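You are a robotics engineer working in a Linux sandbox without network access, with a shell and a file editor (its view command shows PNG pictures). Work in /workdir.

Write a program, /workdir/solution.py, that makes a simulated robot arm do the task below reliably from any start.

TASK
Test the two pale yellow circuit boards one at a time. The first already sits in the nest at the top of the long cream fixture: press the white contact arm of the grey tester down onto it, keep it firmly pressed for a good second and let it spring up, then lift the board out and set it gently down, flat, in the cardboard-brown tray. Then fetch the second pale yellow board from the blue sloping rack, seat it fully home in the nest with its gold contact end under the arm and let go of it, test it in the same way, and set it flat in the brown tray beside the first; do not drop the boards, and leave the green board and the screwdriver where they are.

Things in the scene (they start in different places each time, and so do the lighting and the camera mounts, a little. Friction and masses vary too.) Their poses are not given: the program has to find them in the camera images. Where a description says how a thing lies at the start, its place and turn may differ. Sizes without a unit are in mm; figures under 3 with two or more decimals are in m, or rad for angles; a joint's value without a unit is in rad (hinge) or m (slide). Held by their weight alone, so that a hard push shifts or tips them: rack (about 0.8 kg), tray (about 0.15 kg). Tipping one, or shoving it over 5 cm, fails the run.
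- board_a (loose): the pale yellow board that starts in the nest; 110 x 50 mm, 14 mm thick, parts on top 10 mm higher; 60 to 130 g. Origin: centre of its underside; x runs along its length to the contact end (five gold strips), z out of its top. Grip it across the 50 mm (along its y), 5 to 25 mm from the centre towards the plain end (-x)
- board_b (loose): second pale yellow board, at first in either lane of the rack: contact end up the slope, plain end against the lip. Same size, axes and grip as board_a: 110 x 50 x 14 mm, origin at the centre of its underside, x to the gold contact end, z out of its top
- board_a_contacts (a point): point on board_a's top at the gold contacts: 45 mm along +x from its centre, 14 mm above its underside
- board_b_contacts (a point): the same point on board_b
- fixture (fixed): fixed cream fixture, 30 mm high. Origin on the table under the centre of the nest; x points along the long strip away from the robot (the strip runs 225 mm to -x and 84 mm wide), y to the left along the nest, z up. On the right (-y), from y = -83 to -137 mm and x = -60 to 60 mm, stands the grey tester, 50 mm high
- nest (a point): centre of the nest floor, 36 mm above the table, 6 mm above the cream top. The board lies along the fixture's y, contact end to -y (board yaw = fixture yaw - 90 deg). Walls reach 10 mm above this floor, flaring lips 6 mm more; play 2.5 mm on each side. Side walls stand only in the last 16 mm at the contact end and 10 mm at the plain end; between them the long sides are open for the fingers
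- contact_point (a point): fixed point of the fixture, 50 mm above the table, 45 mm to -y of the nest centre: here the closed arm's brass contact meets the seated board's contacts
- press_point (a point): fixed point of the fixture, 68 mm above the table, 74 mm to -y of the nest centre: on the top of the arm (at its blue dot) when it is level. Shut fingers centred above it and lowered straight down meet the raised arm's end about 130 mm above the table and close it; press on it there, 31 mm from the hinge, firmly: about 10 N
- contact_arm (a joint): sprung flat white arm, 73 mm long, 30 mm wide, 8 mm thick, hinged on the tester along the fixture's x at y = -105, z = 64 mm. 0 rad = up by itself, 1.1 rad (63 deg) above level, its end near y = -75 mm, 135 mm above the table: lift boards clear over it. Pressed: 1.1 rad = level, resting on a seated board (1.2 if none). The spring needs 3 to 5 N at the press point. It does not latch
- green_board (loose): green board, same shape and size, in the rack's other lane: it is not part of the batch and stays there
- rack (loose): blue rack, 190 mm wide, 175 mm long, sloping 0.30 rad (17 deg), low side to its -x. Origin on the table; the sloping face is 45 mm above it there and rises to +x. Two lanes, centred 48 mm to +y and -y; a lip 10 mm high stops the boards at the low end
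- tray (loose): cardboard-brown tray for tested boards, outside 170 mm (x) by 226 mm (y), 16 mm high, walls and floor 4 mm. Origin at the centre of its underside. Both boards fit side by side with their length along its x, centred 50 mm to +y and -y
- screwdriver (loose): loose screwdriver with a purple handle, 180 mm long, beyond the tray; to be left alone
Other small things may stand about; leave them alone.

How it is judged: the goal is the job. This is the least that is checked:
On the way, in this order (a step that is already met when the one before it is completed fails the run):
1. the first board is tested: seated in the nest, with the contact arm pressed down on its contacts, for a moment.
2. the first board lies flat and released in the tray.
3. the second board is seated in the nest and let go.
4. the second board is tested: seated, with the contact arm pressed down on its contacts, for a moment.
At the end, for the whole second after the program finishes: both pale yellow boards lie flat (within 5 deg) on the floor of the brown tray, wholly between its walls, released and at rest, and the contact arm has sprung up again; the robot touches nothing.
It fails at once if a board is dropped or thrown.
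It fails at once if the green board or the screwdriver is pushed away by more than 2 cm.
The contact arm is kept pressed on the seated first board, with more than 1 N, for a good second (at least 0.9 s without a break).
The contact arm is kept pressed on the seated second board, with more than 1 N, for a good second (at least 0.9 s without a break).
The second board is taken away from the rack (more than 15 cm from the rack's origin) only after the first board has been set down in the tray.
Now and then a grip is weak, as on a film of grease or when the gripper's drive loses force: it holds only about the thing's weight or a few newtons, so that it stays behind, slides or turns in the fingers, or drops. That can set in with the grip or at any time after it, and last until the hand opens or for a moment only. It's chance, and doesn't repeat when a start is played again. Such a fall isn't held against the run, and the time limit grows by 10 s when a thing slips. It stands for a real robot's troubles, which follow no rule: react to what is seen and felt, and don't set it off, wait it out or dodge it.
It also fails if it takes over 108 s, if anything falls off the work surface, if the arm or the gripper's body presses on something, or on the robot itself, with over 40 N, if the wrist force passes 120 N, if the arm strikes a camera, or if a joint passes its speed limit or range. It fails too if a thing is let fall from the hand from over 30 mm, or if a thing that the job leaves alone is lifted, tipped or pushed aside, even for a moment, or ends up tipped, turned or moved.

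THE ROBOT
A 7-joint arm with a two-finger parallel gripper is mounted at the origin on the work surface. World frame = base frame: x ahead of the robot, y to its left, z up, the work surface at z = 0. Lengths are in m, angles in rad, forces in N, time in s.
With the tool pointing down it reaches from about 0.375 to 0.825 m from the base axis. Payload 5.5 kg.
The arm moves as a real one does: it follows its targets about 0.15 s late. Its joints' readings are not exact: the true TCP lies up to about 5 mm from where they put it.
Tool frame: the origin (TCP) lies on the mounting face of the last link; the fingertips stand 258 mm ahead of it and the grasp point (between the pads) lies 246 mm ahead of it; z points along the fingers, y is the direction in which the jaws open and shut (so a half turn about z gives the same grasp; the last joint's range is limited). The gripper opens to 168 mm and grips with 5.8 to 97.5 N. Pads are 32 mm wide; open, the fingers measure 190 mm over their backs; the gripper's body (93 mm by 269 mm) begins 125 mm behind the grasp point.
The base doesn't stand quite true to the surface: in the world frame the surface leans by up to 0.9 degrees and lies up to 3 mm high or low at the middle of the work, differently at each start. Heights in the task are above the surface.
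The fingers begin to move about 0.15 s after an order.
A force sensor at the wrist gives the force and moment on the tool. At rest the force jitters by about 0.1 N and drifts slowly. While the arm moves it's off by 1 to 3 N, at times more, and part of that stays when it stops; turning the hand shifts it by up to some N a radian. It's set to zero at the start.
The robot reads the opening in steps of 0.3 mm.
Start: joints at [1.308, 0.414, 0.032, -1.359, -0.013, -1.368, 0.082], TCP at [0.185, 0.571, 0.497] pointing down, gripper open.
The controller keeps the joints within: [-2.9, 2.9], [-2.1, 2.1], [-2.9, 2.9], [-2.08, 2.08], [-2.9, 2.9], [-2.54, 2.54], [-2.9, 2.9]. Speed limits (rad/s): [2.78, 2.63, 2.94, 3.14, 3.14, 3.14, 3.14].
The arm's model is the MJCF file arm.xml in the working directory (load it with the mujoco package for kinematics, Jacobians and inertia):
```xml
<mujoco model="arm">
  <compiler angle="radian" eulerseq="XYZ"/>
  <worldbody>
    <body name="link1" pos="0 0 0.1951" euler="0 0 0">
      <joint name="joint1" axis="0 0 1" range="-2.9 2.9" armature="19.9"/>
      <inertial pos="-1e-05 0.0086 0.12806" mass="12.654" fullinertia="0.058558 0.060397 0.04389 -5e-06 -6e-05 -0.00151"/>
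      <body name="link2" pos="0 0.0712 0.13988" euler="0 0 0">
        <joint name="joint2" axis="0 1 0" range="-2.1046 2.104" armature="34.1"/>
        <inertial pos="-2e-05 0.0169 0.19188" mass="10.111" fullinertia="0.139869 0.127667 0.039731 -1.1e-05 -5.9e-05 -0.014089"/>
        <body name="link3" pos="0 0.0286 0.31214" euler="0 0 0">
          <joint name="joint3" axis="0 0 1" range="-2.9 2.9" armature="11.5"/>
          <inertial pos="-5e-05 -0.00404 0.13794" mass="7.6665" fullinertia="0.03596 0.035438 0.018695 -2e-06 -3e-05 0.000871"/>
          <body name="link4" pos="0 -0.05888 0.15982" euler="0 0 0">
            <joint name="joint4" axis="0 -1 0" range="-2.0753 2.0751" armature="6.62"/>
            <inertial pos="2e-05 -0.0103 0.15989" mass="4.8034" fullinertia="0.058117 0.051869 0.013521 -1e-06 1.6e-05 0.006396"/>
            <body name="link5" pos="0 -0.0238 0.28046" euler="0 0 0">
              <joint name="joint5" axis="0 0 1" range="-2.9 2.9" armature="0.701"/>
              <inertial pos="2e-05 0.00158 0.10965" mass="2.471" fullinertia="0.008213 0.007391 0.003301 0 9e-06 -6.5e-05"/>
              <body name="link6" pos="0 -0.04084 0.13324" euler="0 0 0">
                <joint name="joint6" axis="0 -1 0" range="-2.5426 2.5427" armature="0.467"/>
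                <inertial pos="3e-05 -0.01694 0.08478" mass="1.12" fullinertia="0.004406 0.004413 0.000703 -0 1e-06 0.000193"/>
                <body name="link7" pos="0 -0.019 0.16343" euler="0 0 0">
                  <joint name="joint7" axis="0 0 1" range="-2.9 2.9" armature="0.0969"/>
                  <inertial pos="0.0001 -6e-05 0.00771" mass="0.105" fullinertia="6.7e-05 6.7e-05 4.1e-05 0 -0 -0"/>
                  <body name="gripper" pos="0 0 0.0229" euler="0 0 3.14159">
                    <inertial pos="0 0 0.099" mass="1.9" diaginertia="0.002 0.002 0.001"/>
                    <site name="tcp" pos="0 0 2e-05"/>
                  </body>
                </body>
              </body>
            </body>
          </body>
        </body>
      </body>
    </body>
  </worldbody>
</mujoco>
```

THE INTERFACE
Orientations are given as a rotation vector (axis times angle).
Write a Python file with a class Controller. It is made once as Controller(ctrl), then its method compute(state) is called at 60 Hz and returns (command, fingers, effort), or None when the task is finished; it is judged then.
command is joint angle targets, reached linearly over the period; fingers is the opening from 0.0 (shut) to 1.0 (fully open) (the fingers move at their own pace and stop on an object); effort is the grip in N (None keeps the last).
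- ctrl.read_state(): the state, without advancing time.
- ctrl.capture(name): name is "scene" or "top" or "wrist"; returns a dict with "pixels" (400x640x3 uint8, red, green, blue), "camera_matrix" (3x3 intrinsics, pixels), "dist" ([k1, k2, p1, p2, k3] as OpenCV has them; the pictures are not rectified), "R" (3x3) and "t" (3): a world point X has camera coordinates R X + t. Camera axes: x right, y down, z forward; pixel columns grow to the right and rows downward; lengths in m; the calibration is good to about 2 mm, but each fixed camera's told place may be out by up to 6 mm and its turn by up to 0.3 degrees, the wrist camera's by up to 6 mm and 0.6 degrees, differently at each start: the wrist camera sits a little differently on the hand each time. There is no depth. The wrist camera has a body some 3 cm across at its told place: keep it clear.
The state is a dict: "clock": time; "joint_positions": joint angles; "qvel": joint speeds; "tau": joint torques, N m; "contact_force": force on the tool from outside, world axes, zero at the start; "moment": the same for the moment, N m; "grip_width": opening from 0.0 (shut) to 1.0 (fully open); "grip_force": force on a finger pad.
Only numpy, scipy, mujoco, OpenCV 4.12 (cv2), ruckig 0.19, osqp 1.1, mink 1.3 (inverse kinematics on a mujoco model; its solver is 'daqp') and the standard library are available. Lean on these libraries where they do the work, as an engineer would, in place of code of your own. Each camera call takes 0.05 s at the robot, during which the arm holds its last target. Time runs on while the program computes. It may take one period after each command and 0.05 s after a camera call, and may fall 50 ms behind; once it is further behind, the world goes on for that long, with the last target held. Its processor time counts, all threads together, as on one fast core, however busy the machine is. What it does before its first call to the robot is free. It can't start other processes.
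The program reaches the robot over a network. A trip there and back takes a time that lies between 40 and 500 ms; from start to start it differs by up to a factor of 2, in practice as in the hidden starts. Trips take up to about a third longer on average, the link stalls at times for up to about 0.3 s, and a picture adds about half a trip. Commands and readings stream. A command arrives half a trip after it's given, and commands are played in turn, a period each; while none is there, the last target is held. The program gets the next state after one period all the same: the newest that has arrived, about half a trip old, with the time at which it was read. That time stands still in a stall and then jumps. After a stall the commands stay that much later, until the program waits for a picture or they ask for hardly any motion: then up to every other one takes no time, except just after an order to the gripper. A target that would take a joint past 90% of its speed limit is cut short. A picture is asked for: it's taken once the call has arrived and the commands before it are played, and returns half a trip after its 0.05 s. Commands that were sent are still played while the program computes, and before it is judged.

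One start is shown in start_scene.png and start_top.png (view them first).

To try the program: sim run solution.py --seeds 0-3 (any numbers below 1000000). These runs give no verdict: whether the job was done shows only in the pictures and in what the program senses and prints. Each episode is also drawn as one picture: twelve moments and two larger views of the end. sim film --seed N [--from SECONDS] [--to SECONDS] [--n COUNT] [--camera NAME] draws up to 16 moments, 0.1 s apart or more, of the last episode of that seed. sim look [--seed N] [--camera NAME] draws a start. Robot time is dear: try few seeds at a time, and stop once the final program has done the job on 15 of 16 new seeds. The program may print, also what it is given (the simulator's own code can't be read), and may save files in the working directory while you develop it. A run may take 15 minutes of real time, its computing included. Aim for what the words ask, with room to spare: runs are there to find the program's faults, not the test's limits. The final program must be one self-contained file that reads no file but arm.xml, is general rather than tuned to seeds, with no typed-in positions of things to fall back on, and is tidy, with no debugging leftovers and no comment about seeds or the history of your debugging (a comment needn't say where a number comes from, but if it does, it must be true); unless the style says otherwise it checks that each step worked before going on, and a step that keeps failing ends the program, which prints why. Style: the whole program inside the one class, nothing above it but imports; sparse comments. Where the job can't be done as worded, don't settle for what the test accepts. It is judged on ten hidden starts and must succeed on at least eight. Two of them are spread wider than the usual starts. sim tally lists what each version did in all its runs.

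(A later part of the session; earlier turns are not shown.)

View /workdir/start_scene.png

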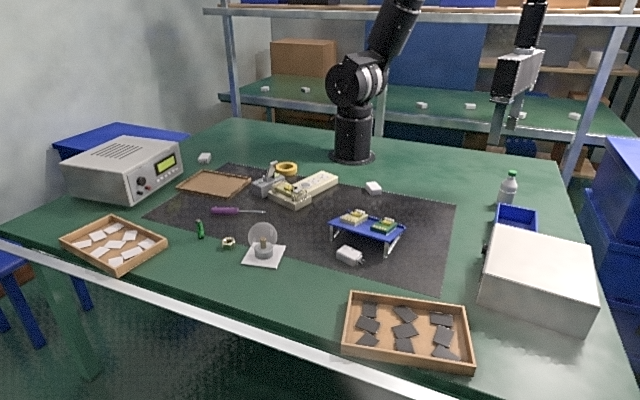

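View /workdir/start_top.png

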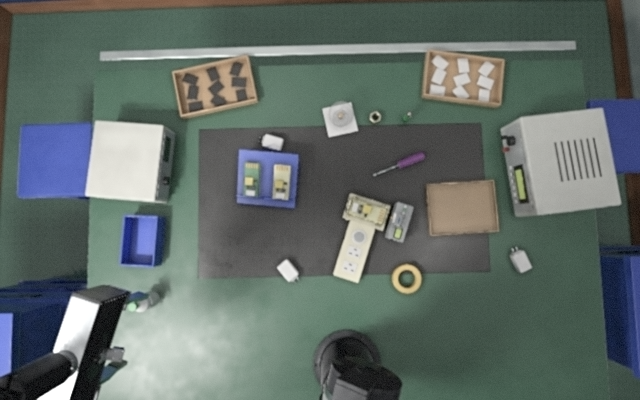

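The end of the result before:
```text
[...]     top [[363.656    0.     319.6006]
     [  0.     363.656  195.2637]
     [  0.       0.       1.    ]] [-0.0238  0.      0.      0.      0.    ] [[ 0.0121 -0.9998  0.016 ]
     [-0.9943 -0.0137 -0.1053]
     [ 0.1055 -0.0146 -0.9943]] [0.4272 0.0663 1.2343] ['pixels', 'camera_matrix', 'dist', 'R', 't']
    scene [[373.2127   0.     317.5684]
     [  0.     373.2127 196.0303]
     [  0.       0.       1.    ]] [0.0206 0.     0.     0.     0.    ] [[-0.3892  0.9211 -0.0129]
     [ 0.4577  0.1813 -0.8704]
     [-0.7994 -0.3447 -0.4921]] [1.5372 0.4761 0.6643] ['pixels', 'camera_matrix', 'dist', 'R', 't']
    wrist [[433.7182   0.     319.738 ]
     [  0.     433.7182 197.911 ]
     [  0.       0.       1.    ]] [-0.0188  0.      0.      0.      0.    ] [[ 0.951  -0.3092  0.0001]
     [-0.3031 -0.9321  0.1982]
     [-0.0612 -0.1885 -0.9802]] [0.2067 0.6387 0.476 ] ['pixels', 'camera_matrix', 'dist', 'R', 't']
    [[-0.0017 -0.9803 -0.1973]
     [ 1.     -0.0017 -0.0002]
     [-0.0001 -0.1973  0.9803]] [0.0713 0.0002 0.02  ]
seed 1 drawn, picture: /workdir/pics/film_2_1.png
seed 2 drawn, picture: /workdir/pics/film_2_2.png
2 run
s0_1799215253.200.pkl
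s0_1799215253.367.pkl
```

```bash
cd /workdir; python -c "
import cv2,numpy as np
im=[cv2.resize(cv2.imread(f'pics/look_{i}.png')[120:300,160:510],None,fx=4,fy=4,interpolation=cv2.INTER_CUBIC) for i in (1,3)]
cv2.imwrite('m.png',np.vstack(im))
for i,pts in ((1,[(305,240),(320,275),(435,190),(215,250),(222,235),(195,250),(334,205),(130,170),(399,260),(380,230),(135,250)]),(4,[(301,248),(450,230),(240,215),(250,203),(130,160)])):
  h=cv2.cvtColor(cv2.imread(f'pics/look_{i}.png'),cv2.COLOR_BGR2HSV);l=cv2.cvtColor(cv2.imread(f'pics/look_{i}.png'),cv2.COLOR_BGR2Lab)
  for x,y in pts: print(i,x,y,h[y,x],l[y,x])
"
```

View /workdir/m.png

```text
1 305 240 [ 50   4 190] [196 127 129]
1 320 275 [ 26  23 239] [238 126 138]
1 435 190 [ 17  66 155] [148 131 142]
1 215 250 [116  88 200] [153 139  96]
1 222 235 [ 29  39 223] [224 123 144]
1 195 250 [ 56  42 163] [165 115 139]
1 334 205 [ 60   3 149] [157 127 129]
1 130 170 [ 27  12 226] [228 127 133]
1 399 260 [ 21  80 201] [191 128 153]
1 380 230 [20  8 90] [ 97 128 129]
1 135 250 [115 127 207] [136 145  82]
4 301 248 [ 26  22 199] [202 126 136]
4 450 230 [ 17  67 184] [174 132 145]
4 240 215 [115 107 170] [123 139  95]
4 250 203 [ 29  38 222] [223 123 144]
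4 130 160 [ 30  12 174] [181 127 132]
```

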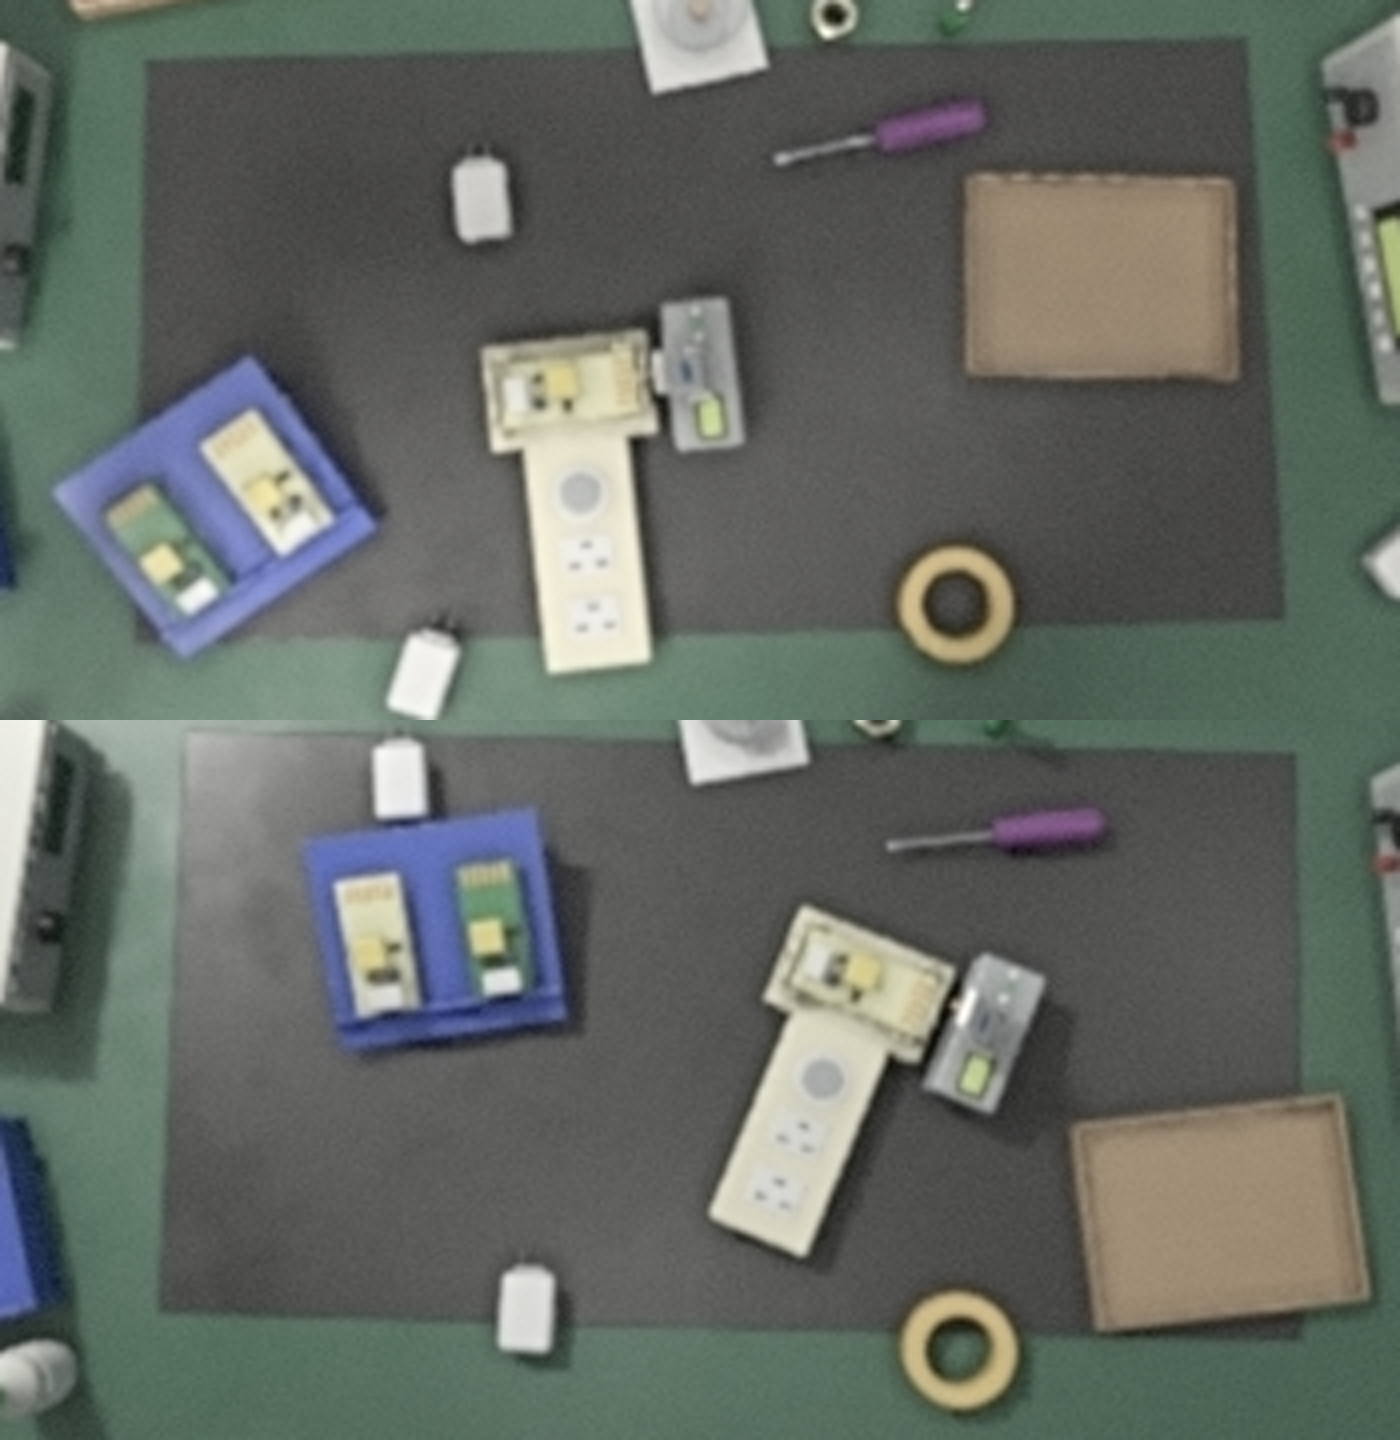

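```bash
cd /workdir; cat > base.py <<'E'
import cv2
import mink
import mujoco
import numpy as np
import ruckig
from scipy.optimize import least_squares
from scipy.spatial.transform import Rotation


class Controller:
    DT = 1 / 60
    REACH = 0.258
    OPENING = 0.168
    DOWN = np.diag([1.0, -1.0, -1.0, 1.0])

    def __init__(self, ctrl):
        cv2.setNumThreads(1)
        self.ctrl = ctrl
        self.model = mujoco.MjModel.from_xml_path("arm.xml")
        self.config = mink.Configuration(self.model)
        self.tool_task = mink.FrameTask("tcp", "site", 1.0, 0.5)
        self.posture_task = mink.PostureTask(self.model, np.array([0, 0, 5e-3, 0, 0, 0, 0]))
        self.posture_task.set_target(np.zeros(7))
        self.limits = [mink.ConfigurationLimit(self.model, min_distance_from_limits=0.03)]
        self.hand_to_tcp = self.pose(0, 0, self.REACH) @ self.DOWN
        self.state = ctrl.read_state()
        self.q = np.array(self.state["joint_positions"])
        self.hand = self.forward(self.q)
        self.width = self.OPENING
        self.effort = 40.0
        self.script = self.job()

    def compute(self, state):
        self.state = state
        try:
            next(self.script)
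        except StopIteration:
            return None
        return self.q.copy(), self.width / self.OPENING, self.effort

    @staticmethod
    def pose(x=0.0, y=0.0, z=0.0, yaw=0.0, pitch=0.0, roll=0.0):
        T = np.eye(4)
        T[:3, :3] = Rotation.from_euler("ZYX", [yaw, pitch, roll]).as_matrix()
        T[:3, 3] = x, y, z
        return T

    @staticmethod
    def coords(T):
        return np.r_[T[:3, 3], Rotation.from_matrix(T[:3, :3]).as_euler("ZYX")]

    @staticmethod
    def apply(T, points):
        return points @ T[:3, :3].T + T[:3, 3]

    def forward(self, q):
        self.config.update(q)
        tcp = self.config.get_transform_frame_to_world("tcp", "site").as_matrix()
        return tcp @ np.linalg.inv(self.hand_to_tcp)

    def inverse(self, hand, q, steps=2):
        self.config.update(q)
        self.tool_task.set_target(mink.SE3.from_matrix(hand @ self.hand_to_tcp))
        for _ in range(steps):
            v = mink.solve_ik(self.config, [self.tool_task, self.posture_task], 1.0, "daqp", damping=1e-4, limits=self.limits)
            self.config.integrate_inplace(v / max(1.0, np.abs(v).max() / 0.3), 1.0)
        return self.config.q

    def wait(self, seconds):
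        for _ in range(round(seconds / self.DT)):
            yield

    def move(self, goal, speed=0.45):
        a, b = self.coords(self.hand), self.coords(goal)
        inp = ruckig.InputParameter(6)
        inp.current_position, inp.target_position = a, b
        inp.max_velocity = [speed] * 3 + [1.3, 0.8, 0.8]
        inp.max_acceleration = [1.0] * 3 + [3.0] * 3
        inp.max_jerk = [6.0] * 3 + [18.0] * 3
        inp.synchronization = ruckig.Synchronization.Phase
        path = ruckig.Trajectory(6)
        ruckig.Ruckig(6).calculate(inp, path)
        for t in np.arange(0, path.duration, self.DT) + self.DT:
            self.hand = self.pose(*path.at_time(min(t, path.duration))[0])
            self.q = self.inverse(self.hand, self.q)
            yield

    def shoot(self, name):
        shot = dict(self.ctrl.capture(name))
        shot["view"] = np.vstack([np.c_[shot["R"], shot["t"]], [0, 0, 0, 1]])
        return shot

    def project(self, shot, points):
        p = self.apply(shot["view"], points)
        xy = p[..., :2] / np.maximum(p[..., 2:], 1e-3)
        r2 = np.minimum((xy ** 2).sum(-1, keepdims=True), 2.0)
        K, k = np.asarray(shot["camera_matrix"]), shot["dist"]
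        return xy * (1 + r2 * (k[0] + r2 * (k[1] + r2 * k[4]))) * K[[0, 1], [0, 1]] + K[:2, 2]

    @staticmethod
    def colours(pixels):
        h, s, v = cv2.split(cv2.cvtColor(pixels.astype(np.float32) / 255, cv2.COLOR_RGB2HSV))
        masks = {
            "pale": (v > 0.55) & (s < 0.35) & ((s < 0.08) | ((h > 42) & (h < 80))),
            "cream": (v > 0.5) & (s > 0.04) & (h > 42) & (h < 80),
            "brown": (v > 0.3) & (s > 0.14) & (h > 18) & (h < 42),
            "blue": (v > 0.25) & (s > 0.22) & (h > 205) & (h < 255),
        }
        return {name: mask.astype(np.float32) for name, mask in masks.items()}

    def search(self, shot, height, yaws, patches):
        step = 0.004
        xs, ys = np.arange(0.1, 1.05, step), np.arange(-0.75, 0.75, step)
        grid = np.stack(np.meshgrid(xs, ys, [height], indexing="ij"), -1)[:, :, 0]
        masks = self.colours(cv2.remap(shot["pixels"], self.project(shot, grid).astype(np.float32), None, cv2.INTER_LINEAR))
        u, v = np.mgrid[-64:65, -64:65] * step * 1000
        best = (-np.inf, None)
        for yaw in yaws:
            x, y = u * np.cos(yaw) + v * np.sin(yaw), v * np.cos(yaw) - u * np.sin(yaw)
            kernels = {}
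            for colour, weight, x0, x1, y0, y1 in patches:
                inside = (x >= x0) & (x <= x1) & (y >= y0) & (y <= y1)
                kernels[colour] = kernels.get(colour, 0) + weight * inside / inside.sum()
            score = sum(cv2.filter2D(masks[c], -1, k.astype(np.float32), borderType=cv2.BORDER_CONSTANT) for c, k in kernels.items())
            i, j = np.unravel_index(score.argmax(), score.shape)
            if score[i, j] > best[0]:
                best = (score[i, j], self.pose(xs[i], ys[j], 0, yaw))
        return best

    @staticmethod
    def surround(colour, weight, x0, x1, y0, y1, w=14):
        return [(colour, -weight / 4, *box) for box in ((x0 - w, x0, y0, y1), (x1, x1 + w, y0, y1), (x0, x1, y0 - w, y0), (x0, x1, y1, y1 + w))]

    def survey(self, top):
        fixture = self.search(top, 0.03, np.radians(np.arange(-70, 71, 2.5)), [
            ("pale", 0.4, -225, -45, -42, 42), ("pale", 0.3, -42, 42, -68, 68), ("cream", 0.4, -225, 42, -42, 42),
            ("pale", -0.25, -225, -50, 44, 64), ("pale", -0.25, -225, -50, -64, -44),
            ("pale", -0.15, -245, -227, -42, 42), ("pale", -0.15, 46, 64, -68, 68)])
        tray = self.search(top, 0.012, np.radians(np.arange(-90, 90, 2.5)),
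                           [("brown", 1, -85, 85, -113, 113)] + self.surround("brown", 0.5, -85, 85, -113, 113))
        racks = []
        for lane in (48, -48):
            racks.append((*self.search(top, 0.05, np.radians(np.arange(-90, 91, 3)), [
                ("blue", 0.25, 48, 82, -95, 95), ("blue", 0.15, -82, 82, -18, 18), ("blue", 0.1, -82, 82, 78, 95),
                ("blue", 0.1, -82, 82, -95, -78), ("cream", 0.5, -65, 38, lane - 25, lane + 25),
                ("blue", -0.3, -65, 38, -lane - 25, -lane + 25)] + self.surround("blue", 0.4, -85, 87, -97, 97)), lane))
        return fixture, tray, max(racks, key=lambda r: r[0])
E
cat > p1.py <<'E'
import pickle,time
exec(open('/workdir/base.py').read())
Base=Controller
class Controller(Base):
    def snap(s,name):
        yield from s.wait(0.6)
        sh=s.shoot('wrist'); yield
        sh['st']=s.state; sh['hand']=s.hand; sh['fk']=s.forward(s.state['joint_positions']); s.d[name]=sh
        print(name,s.state['clock'],np.round(s.coords(sh['fk'])-s.coords(s.hand),4),np.round(s.q,2),np.round(s.state['contact_force'],2),s.state['grip_width']*168)
    def job(s):
        s.d={}
        top=s.d['top']=s.shoot('top'); t=time.process_time()
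        f,tr,r=s.survey(top); print(time.process_time()-t)
        for k in (f,tr,r): print(k[0],s.coords(k[1]),k[2:])
        s.d['found']=f,tr,r
        P=s.pose
        yield from s.snap('start')
        b=r[1]@P(0,0,0.045,0,-0.3)@P(-0.03,r[2]/1000)
        c=s.coords(b)
        yield from s.move(P(c[0],c[1],0.22,c[3]))
        yield from s.move(P(c[0],c[1],0.11,c[3])); yield from s.snap('rack')
        s.width=0.09; yield from s.wait(0.6); yield from s.snap('rack2')
        yield from s.move(P(c[0],c[1],0.2,c[3])); s.width=.168
        yield from s.move(f[1]@P(0,0.015,0.2,-np.pi/2)); yield from s.snap('fixhi')
        yield from s.move(f[1]@P(0,0.015,0.075,-np.pi/2)); yield from s.snap('fix')
        yield from s.move(f[1]@P(0,0.045,0.075,-np.pi/2)); yield from s.snap('fix2')
        yield from s.move(f[1]@P(0.06,0.045,0.085,-np.pi/2)); yield from s.snap('fix3')
        yield from s.move(f[1]@P(0,0.045,0.17,-np.pi/2))
        yield from s.move(f[1]@P(-0.05,0.0,0.17,0)); yield from s.snap('fix4')
        yield from s.move(tr[1]@P(-0.03,0,0.17,0)); yield from s.snap('tray')
        s.width=0.05; yield from s.wait(1); yield from s.snap('tray2')
        s.width=0.0; yield from s.wait(1); yield from s.snap('tray3')
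        pickle.dump(s.d,open(f'd/s1_{time.time():.3f}.pkl','wb'))
E
sim run p1.py --seeds 2-3; ls d
```

```text
seed 2: ran (25.77 s, 1.32 s of it while the program computed)
  peaks (forces smoothed over 0.04 s; joint_speed as a share of its limit): {'wrist_N': 5.03, 'joint_speed': 0.43}
  printed:
    2.163905141
    1.0238454 [0.612      0.006      0.         0.17453293 0.         0.        ] ()
    0.89376783 [ 0.416 -0.406  0.     0.     0.     0.   ] ()
    0.8804834 [ 0.516       0.238       0.         -0.62831853  0.          0.        ] (-48,)
    start 2.3 [ 0.     -0.      0.     -0.0001 -0.      0.    ] [ 1.31  0.41  0.03 -1.36 -0.01 -1.37  0.08] [ 0.07 -0.01 -0.  ] 168.04007633587787
    rack 6.0667 [ 0.0001 -0.     -0.0001 -0.0003  0.     -0.0001] [ 0.52  0.35 -0.   -1.79  0.   -1.    1.15] [-2.88 -0.5   0.26] 168.04007633587787
    rack2 7.4917 [-0.0001  0.0002 -0.0002  0.0002  0.0003 -0.0002] [ 0.52  0.35 -0.   -1.79  0.   -1.    1.15] [-2.83 -0.51  0.29] 90.05152671755725
    fixhi 10.325 [0.     0.0007 0.0005 0.0011 0.0001 0.0008] [ 0.1   0.46 -0.   -1.39  0.   -1.29  1.5 ] [-3.25  0.59 -0.31] 168.04007633587787
    fix 12.0417 [-0.0001 -0.0002 -0.0002 -0.0003 -0.0002 -0.0004] [ 0.1   0.57 -0.   -1.54  0.   -1.03  1.5 ] [-3.27  0.44  0.04] 168.04007633587787
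    fix2 13.4333 [0.     0.0011 0.0001 0.0015 0.0004 0.0003] [ 0.15  0.56  0.   -1.56 -0.   -1.02  1.55] [-3.49  0.41  0.03] 168.04007633587787
    fix3 14.9333 [ 0.0002  0.      0.0006 -0.     -0.0001  0.001 ] [ 0.15  0.66  0.   -1.35 -0.   -1.13  1.55] [-3.32  0.71 -0.34] 168.04007633587787
    fix4 18.35 [-0.0002 -0.0003 -0.0001 -0.0004  0.0007  0.    ] [ 0.07  0.39  0.   -1.57 -0.   -1.18 -0.1 ] [-1.39 -0.97 -0.02] 168.04007633587787
    tray 20.6917 [ 0.0008  0.0008  0.0001  0.0017 -0.0004 -0.0002] [-0.73  0.38 -0.   -1.58  0.   -1.18 -0.73] [-1.64 -0.78 -0.33] 168.04007633587787
    tray2 22.525 [-0.  0.  0.  0. -0.  0.] [-0.73  0.38 -0.   -1.58  0.   -1.18 -0.73] [-1.81 -0.98 -0.02] 49.93511450381679
    tray3 24.3667 [ 0.      0.     -0.     -0.     -0.0001  0.    ] [-0.73  0.38 -0.   -1.58  0.   -1.18 -0.73] [-1.78 -0.9  -0.04] 0.5610687022900763
seed 3: ran (27.84 s, 2.13 s of it while the program computed)
  peaks (forces smoothed over 0.04 s; joint_speed as a share of its limit): {'wrist_N': 3.11, 'joint_speed': 0.52}
  printed:
    2.6534673269999995
    1.0117193 [ 0.572      -0.102       0.         -0.34906585  0.          0.        ] ()
    0.89802796 [ 0.388      -0.406       0.          0.13089969  0.          0.        ] ()
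    0.84508896 [0.612      0.246      0.         0.15707963 0.         0.        ] (48,)
    start 3.25 [ 0.0001  0.0001  0.0004  0.     -0.0007 -0.    ] [ 1.31  0.41  0.03 -1.36 -0.01 -1.37  0.08] [ 0.02 -0.04 -0.15] 168.04007633587787
    rack 6.525 [ 0.0001  0.      0.0004 -0.0001 -0.0005  0.0002] [ 0.53  0.6  -0.   -1.4   0.   -1.15  0.37] [ 0.25 -1.36  0.01] 168.04007633587787
    rack2 8.0333 [ 0.     -0.0001 -0.     -0.0001  0.     -0.0001] [ 0.53  0.6  -0.   -1.4   0.   -1.15  0.37] [ 0.35 -1.59 -0.03] 90.05152671755725
    fixhi 11.9417 [-0.0002  0.0001  0.      0.0001 -0.0001 -0.0003] [-0.08  0.41 -0.   -1.47  0.   -1.27  1.84] [-2.21 -1.92 -0.27] 168.04007633587787
    fix 13.7417 [-0.      0.     -0.0002 -0.0001  0.     -0.0004] [-0.08  0.52 -0.   -1.62  0.   -1.    1.84] [-2.04 -2.16 -0.13] 168.04007633587787
    fix2 15.1833 [ 0.0003  0.0012 -0.      0.0025  0.0002  0.0001] [-0.03  0.53  0.   -1.6  -0.   -1.    1.89] [-2.1  -1.97 -0.18] 168.04007633587787
    fix3 16.7667 [-0.0003 -0.0005 -0.0006 -0.0005 -0.0005 -0.0009] [-0.06  0.63  0.   -1.41 -0.   -1.1   1.86] [-2.26 -2.12 -0.24] 168.04007633587787
    fix4 20.2917 [-0.0001  0.     -0.      0.0001  0.0003 -0.0001] [-0.08  0.33  0.   -1.66 -0.   -1.15  0.27] [-0.17 -1.99 -0.32] 168.04007633587787
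    tray 22.5583 [-0.0002 -0.0002 -0.     -0.0007 -0.0002 -0.    ] [-0.77  0.35  0.   -1.63 -0.   -1.16 -0.9 ] [ 0.39 -1.47 -0.04] 168.04007633587787
    tray2 24.4583 [ 0.  0. -0. -0. -0.  0.] [-0.77  0.35  0.   -1.63 -0.   -1.16 -0.9 ] [ 0.43 -1.23 -0.15] 49.93511450381679
    tray3 26.3667 [ 0.  0.  0.  0. -0.  0.] [-0.77  0.35  0.   -1.63 -0.   -1.16 -0.9 ] [ 0.41 -1.35 -0.19] 0.5610687022900763
seed 2 drawn, picture: /workdir/pics/film_4_2.png
seed 3 drawn, picture: /workdir/pics/film_4_3.png
2 run
s0_1799215253.200.pkl
s0_1799215253.367.pkl
s1_1799215776.578.pkl
s1_1799215778.002.pkl
```

```bash
cd /workdir; python -c "
import cv2,numpy as np,pickle,glob
d=pickle.load(open(sorted(glob.glob('d/s1_*'))[0],'rb'))
n=['rack','rack2','fixhi','fix','fix2','fix3','fix4','tray','tray2','tray3']
im=[d[k]['pixels'][...,::-1] for k in n]
cv2.imwrite('m.png',np.vstack([np.hstack(im[i:i+2]) for i in range(0,10,2)]))
cv2.imwrite('m2.png',cv2.resize(im[3][40:330,110:530],None,fx=3.5,fy=3.5,interpolation=cv2.INTER_CUBIC))
"
```

View /workdir/m.png

View /workdir/m2.png

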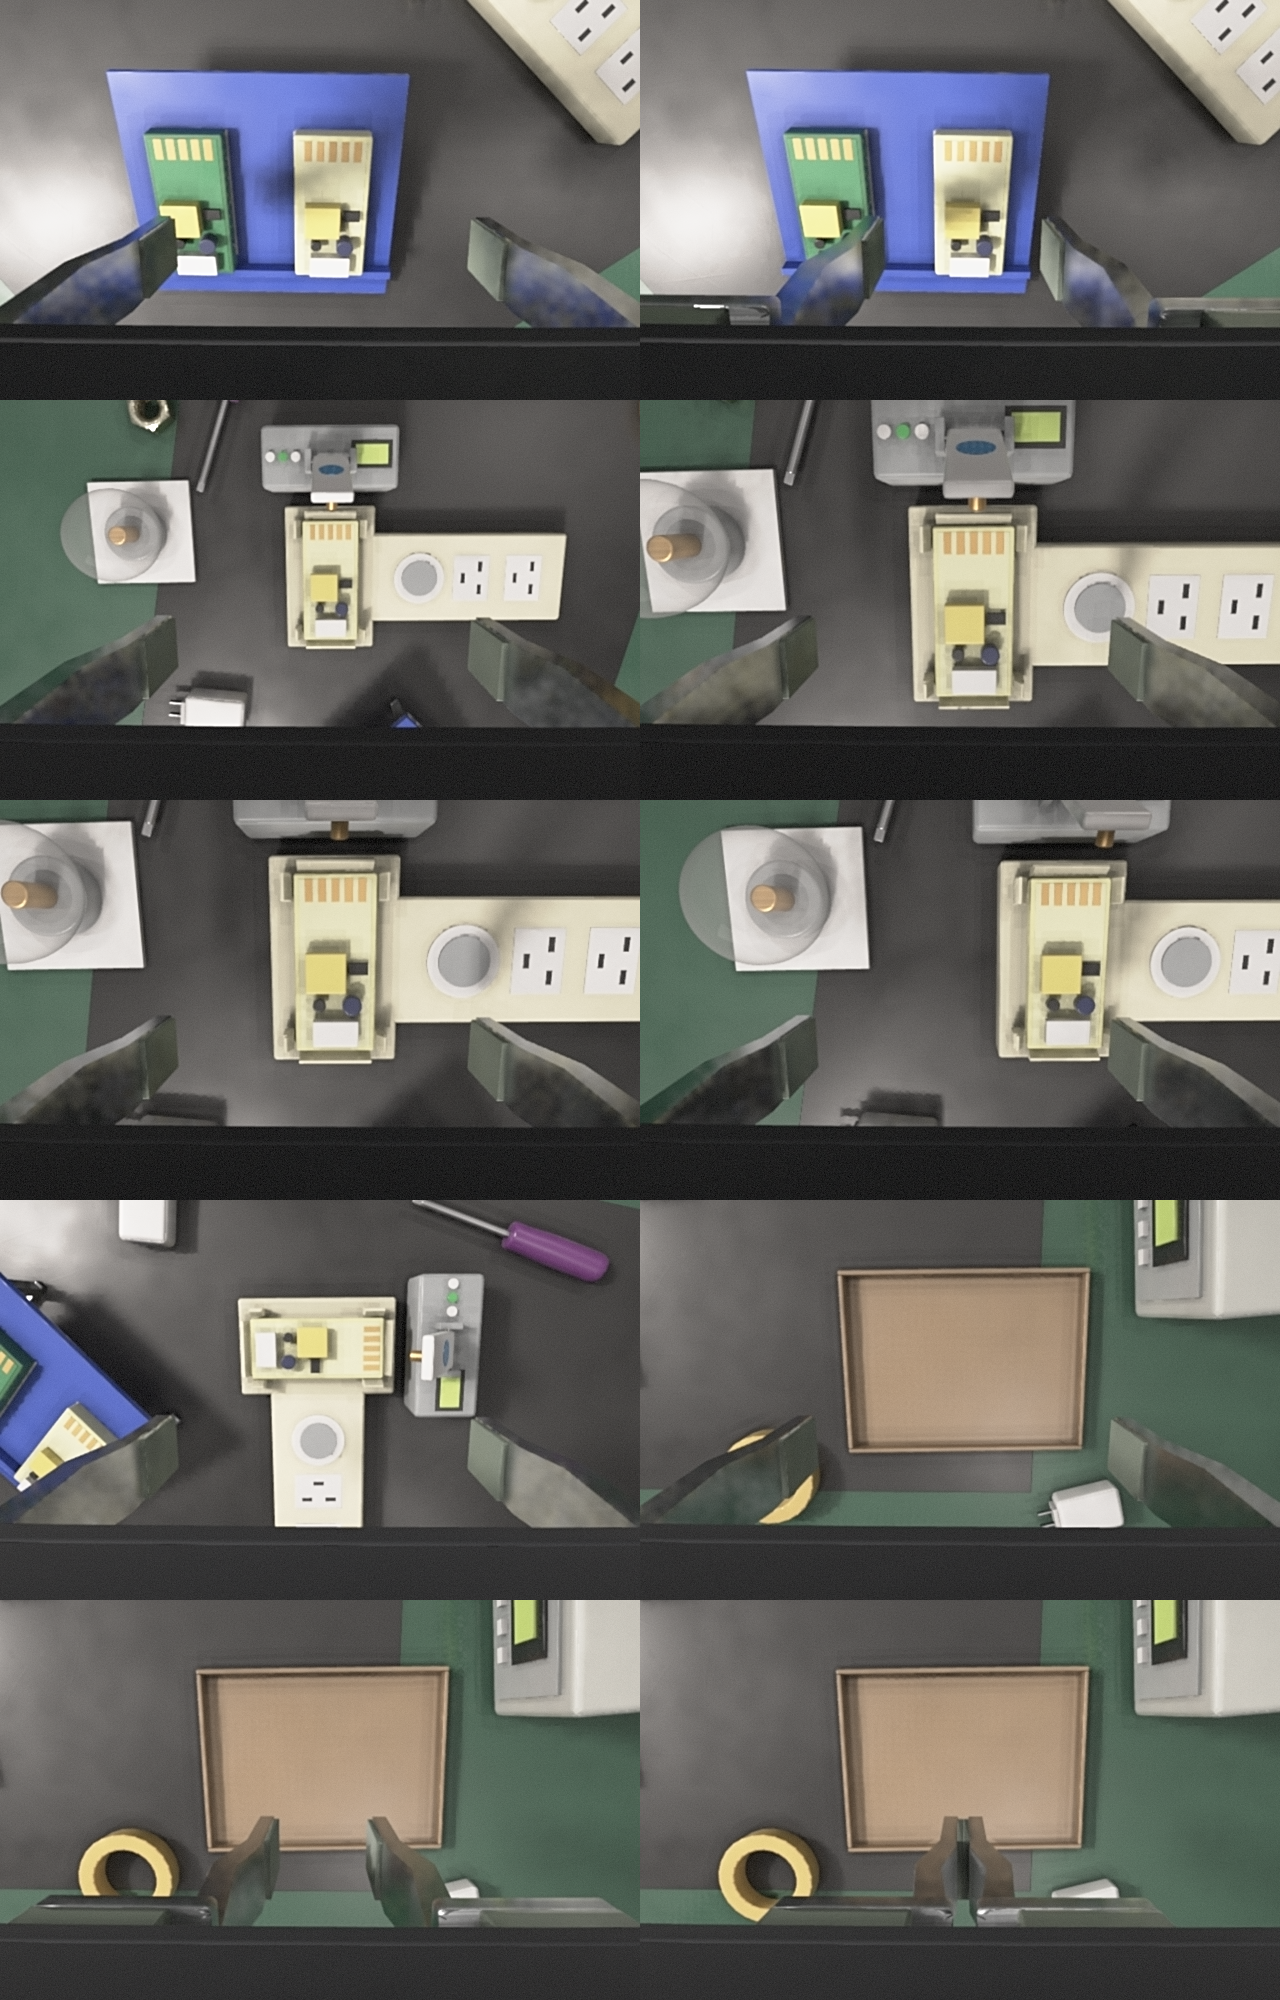

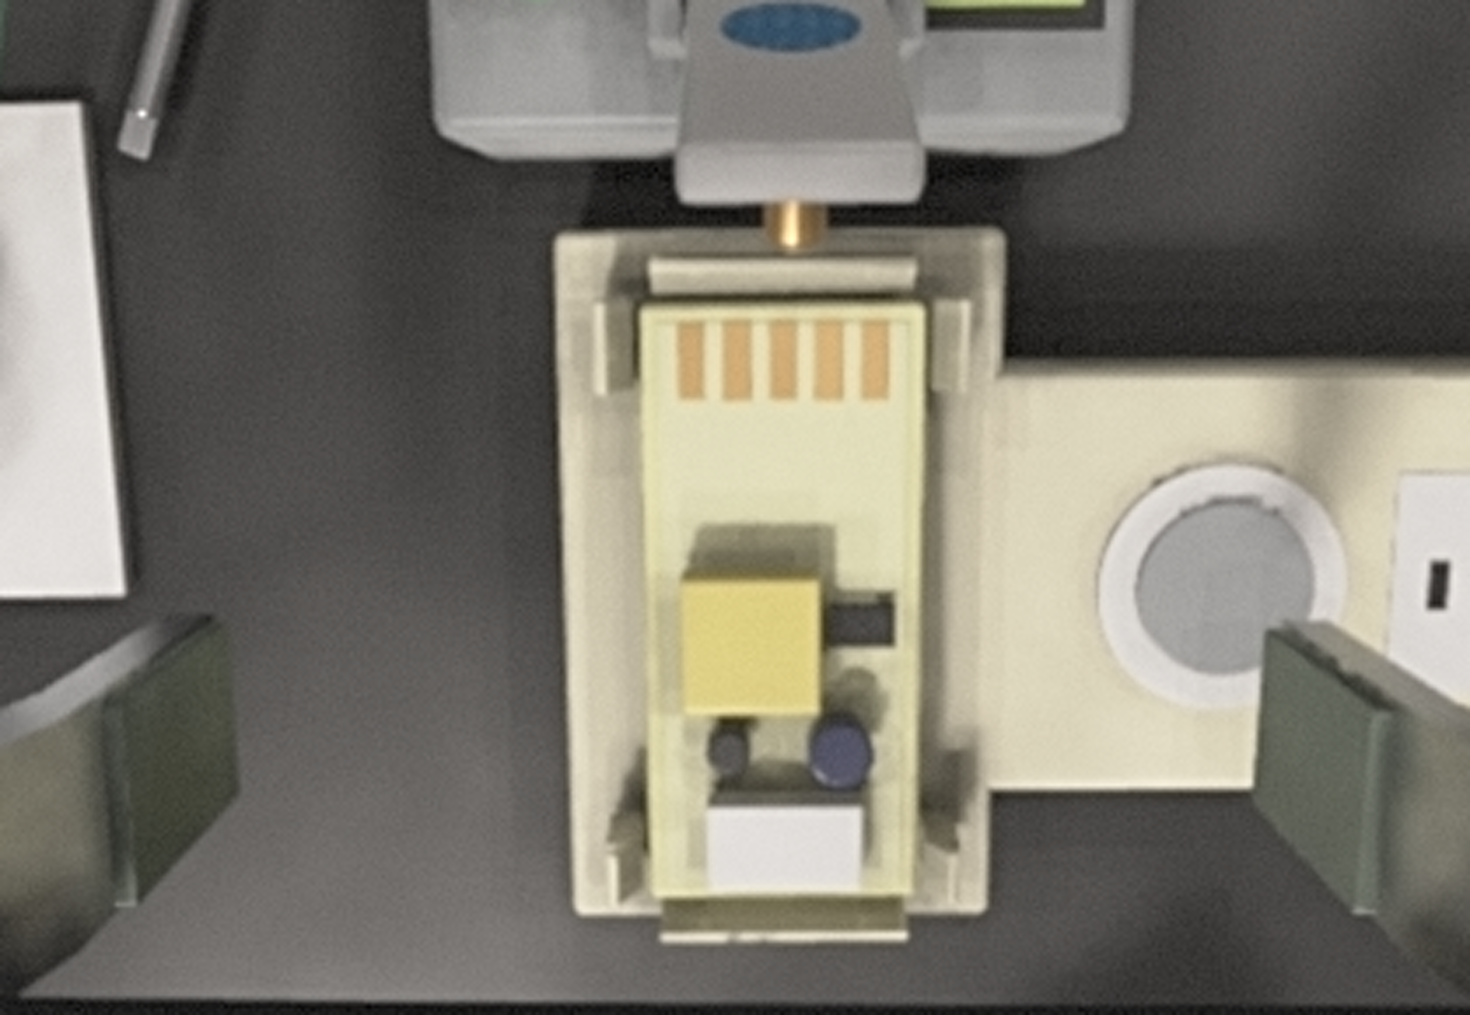

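```bash
cd /workdir; cat > o.py <<'E'
import pickle,glob
exec(open('base.py').read())
class Fake:
    def read_state(s): return {'joint_positions':np.array([1.308, 0.414, 0.032, -1.359, -0.013, -1.368, 0.082])}
C=Controller(Fake());P=C.pose
def ortho(sh,T,xr,yr,z,k):
    xs=np.arange(xr[1],xr[0],-1/k);ys=np.arange(yr[1],yr[0],-1/k)
    g=np.stack(np.meshgrid(xs,ys,[z],indexing='ij'),-1)[:,:,0]/1000
    im=cv2.remap(sh['pixels'],C.project(sh,C.apply(T,g)).astype(np.float32),None,cv2.INTER_CUBIC)[...,::-1].copy()
    for x in range(xr[0],xr[1],10):
        for y in range(yr[0],yr[1],10): cv2.circle(im,(int((yr[1]-y)*k),int((xr[1]-x)*k)),1,(0,0,255),-1)
        cv2.putText(im,str(x),(0,int((xr[1]-x)*k)+4),0,.4,(0,255,255))
    for y in range(yr[0],yr[1],10): cv2.putText(im,str(y),(int((yr[1]-y)*k)-10,12),0,.4,(0,255,255))
    return im
if __name__=='__main__':
    d=pickle.load(open(sorted(glob.glob('d/s1_*'))[1],'rb'))
    T=d['found'][0][1]@P(0,0,0,-np.pi/2)
    cv2.imwrite('m.png',np.vstack([ortho(d[k],T,(-80,80),(-240,60),30,5) for k in('fix2','fixhi')]))
    cv2.imwrite('m2.png',np.hstack([ortho(d['fix2'],T,(-80,80),(-50,50),z,8) for z in (50,60)]))
    cv2.imwrite('m3.png',np.vstack([np.hstack([cv2.resize(d[k]['pixels'][200:320,a:a+140,::-1],None,fx=5,fy=5,interpolation=cv2.INTER_CUBIC) for a in b]) for k,b in (('fix',(80,430)),('tray2',(180,320)))]))
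E
python o.py
```

View /workdir/m.png

View /workdir/m2.png

View /workdir/m3.png

```text
Traceback (most recent call last):
  File "/workdir/o.py", line 5, in <module>
    C=Controller(Fake());P=C.pose
  File "<string>", line 31, in __init__
AttributeError: 'Controller' object has no attribute 'job'
```

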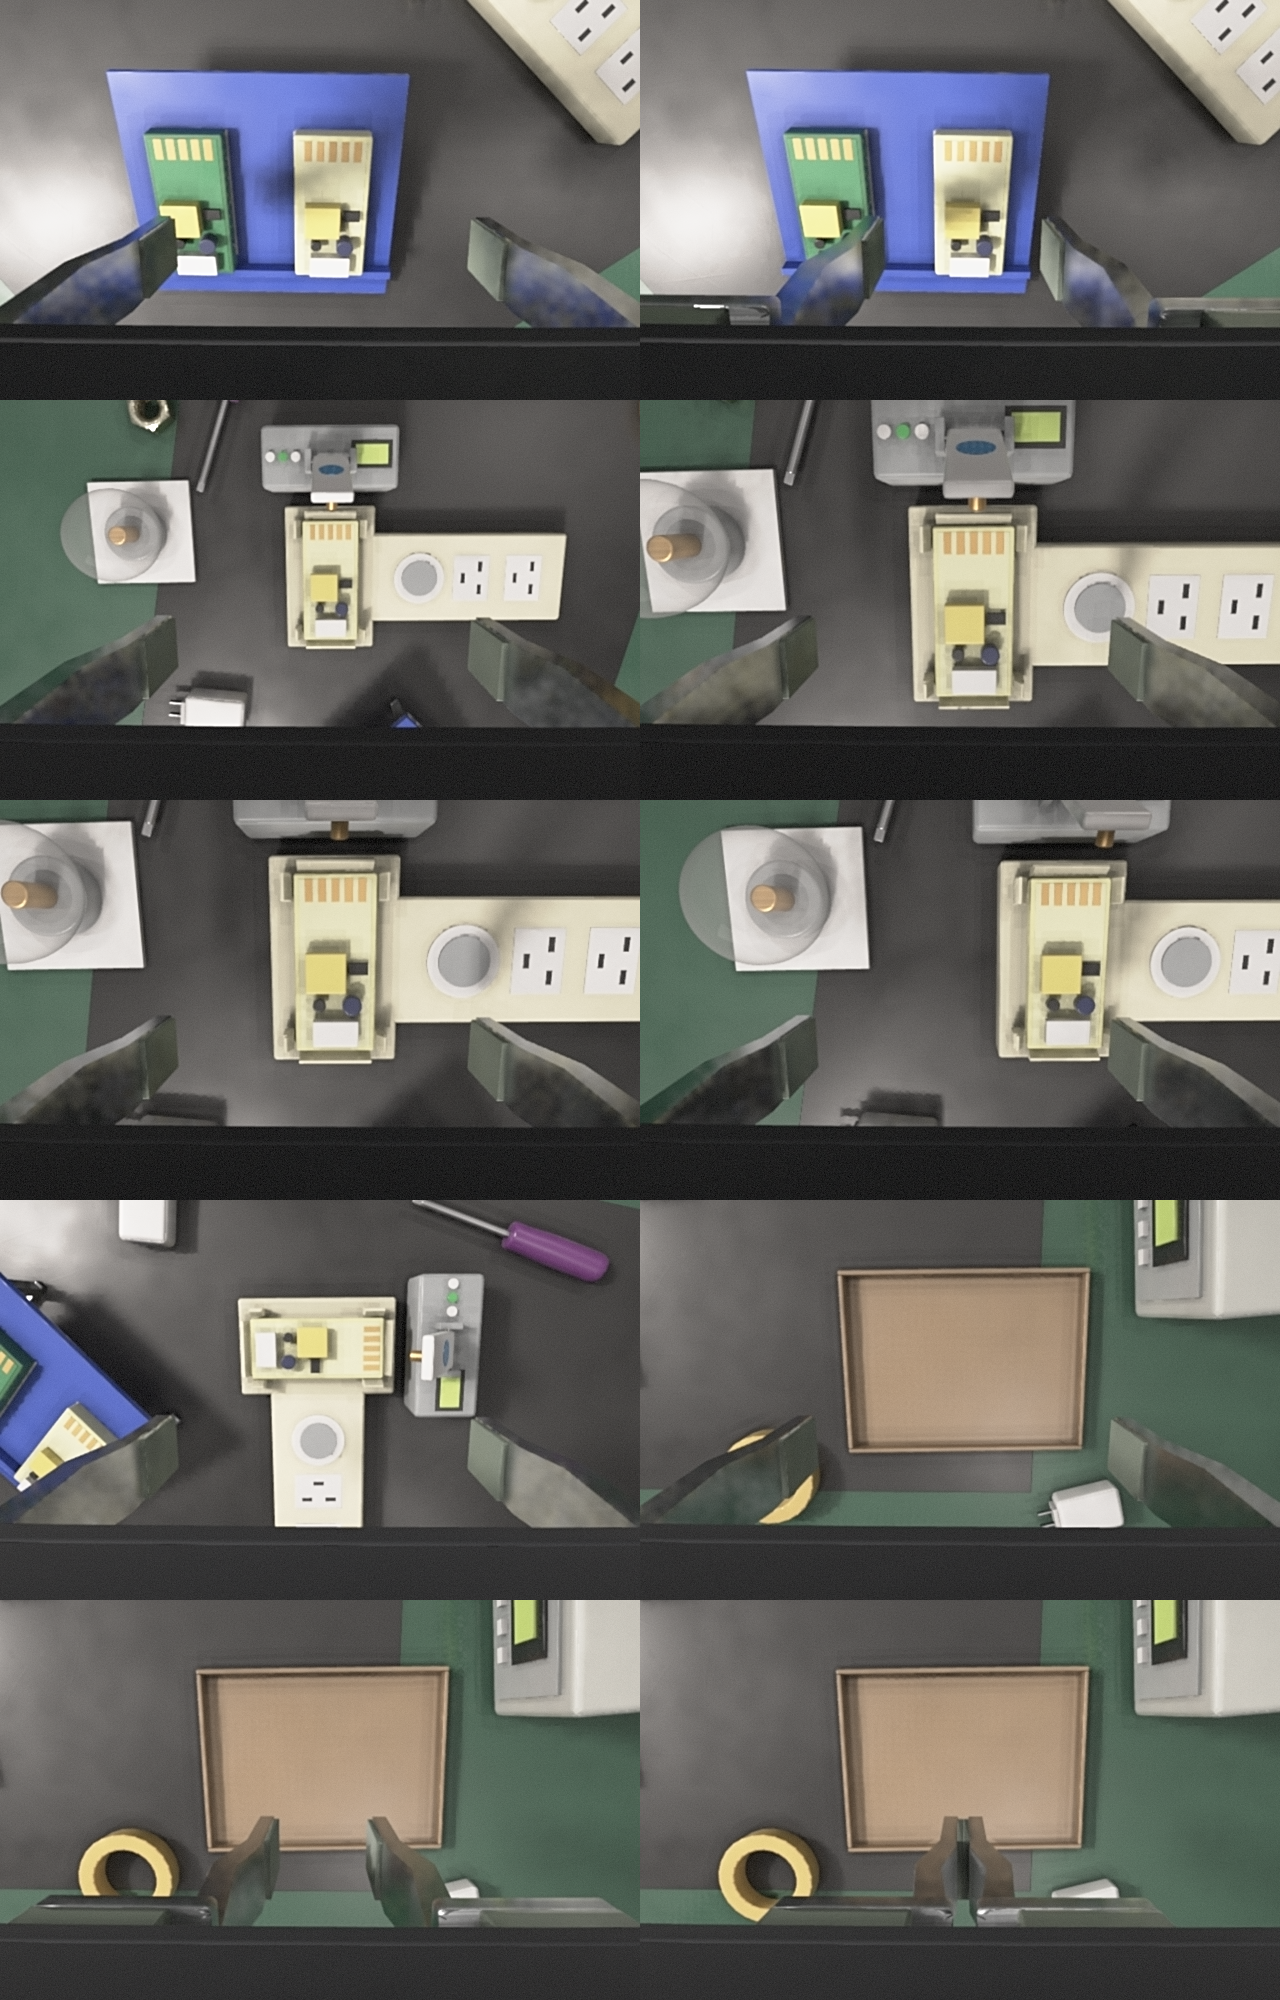

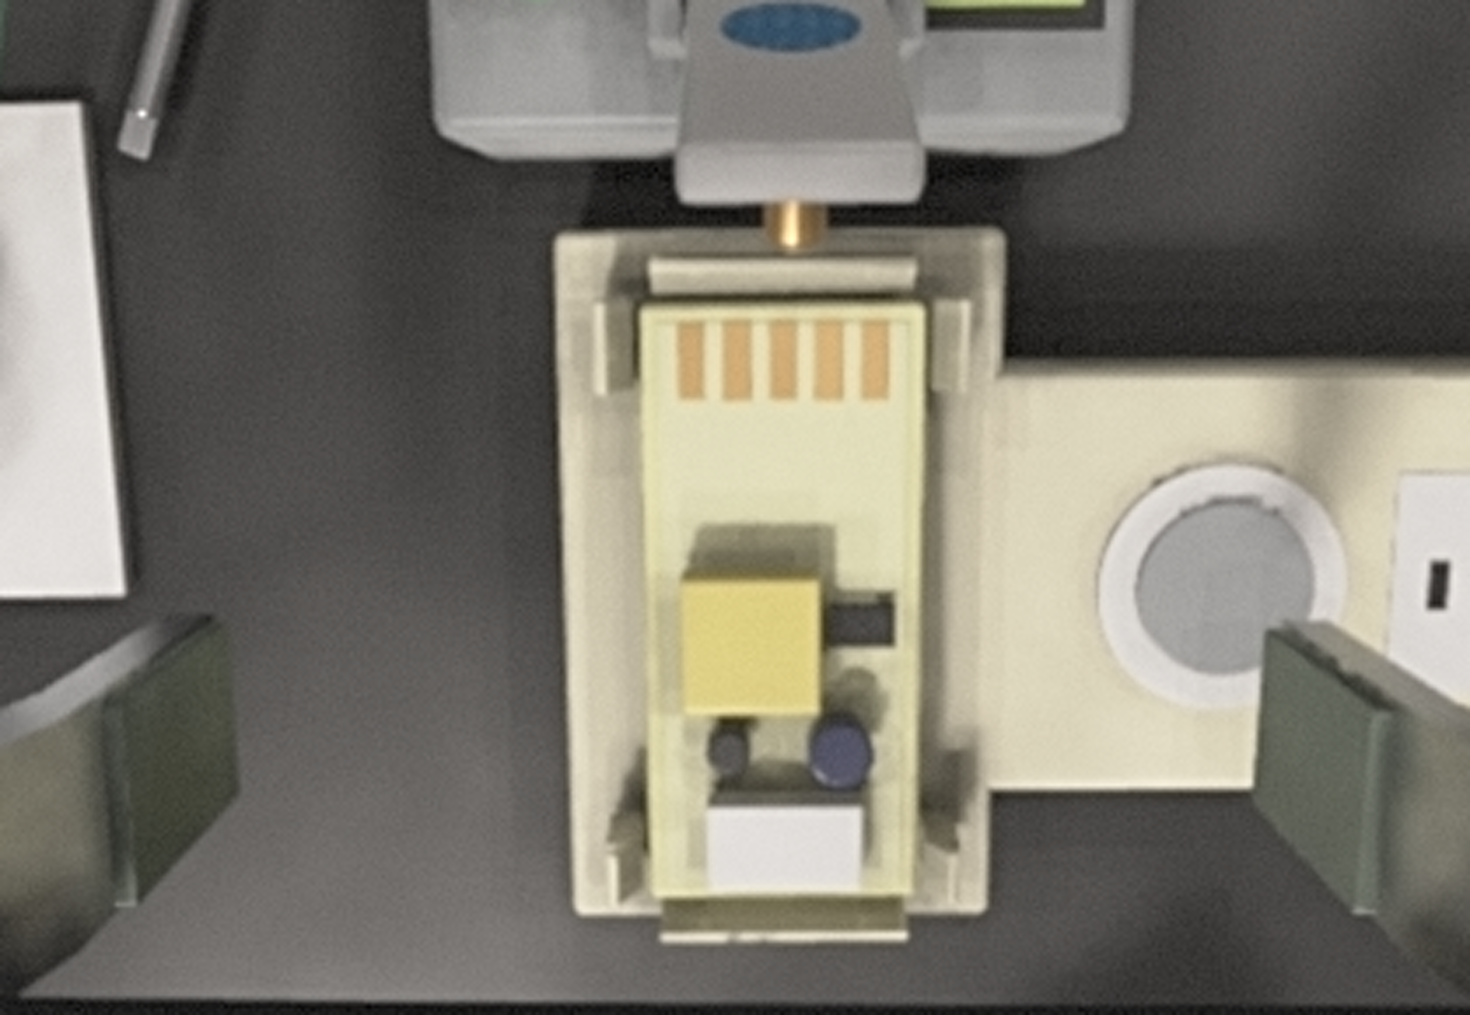

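```text
The path /workdir/m3.png does not exist. Please provide a valid path.
```

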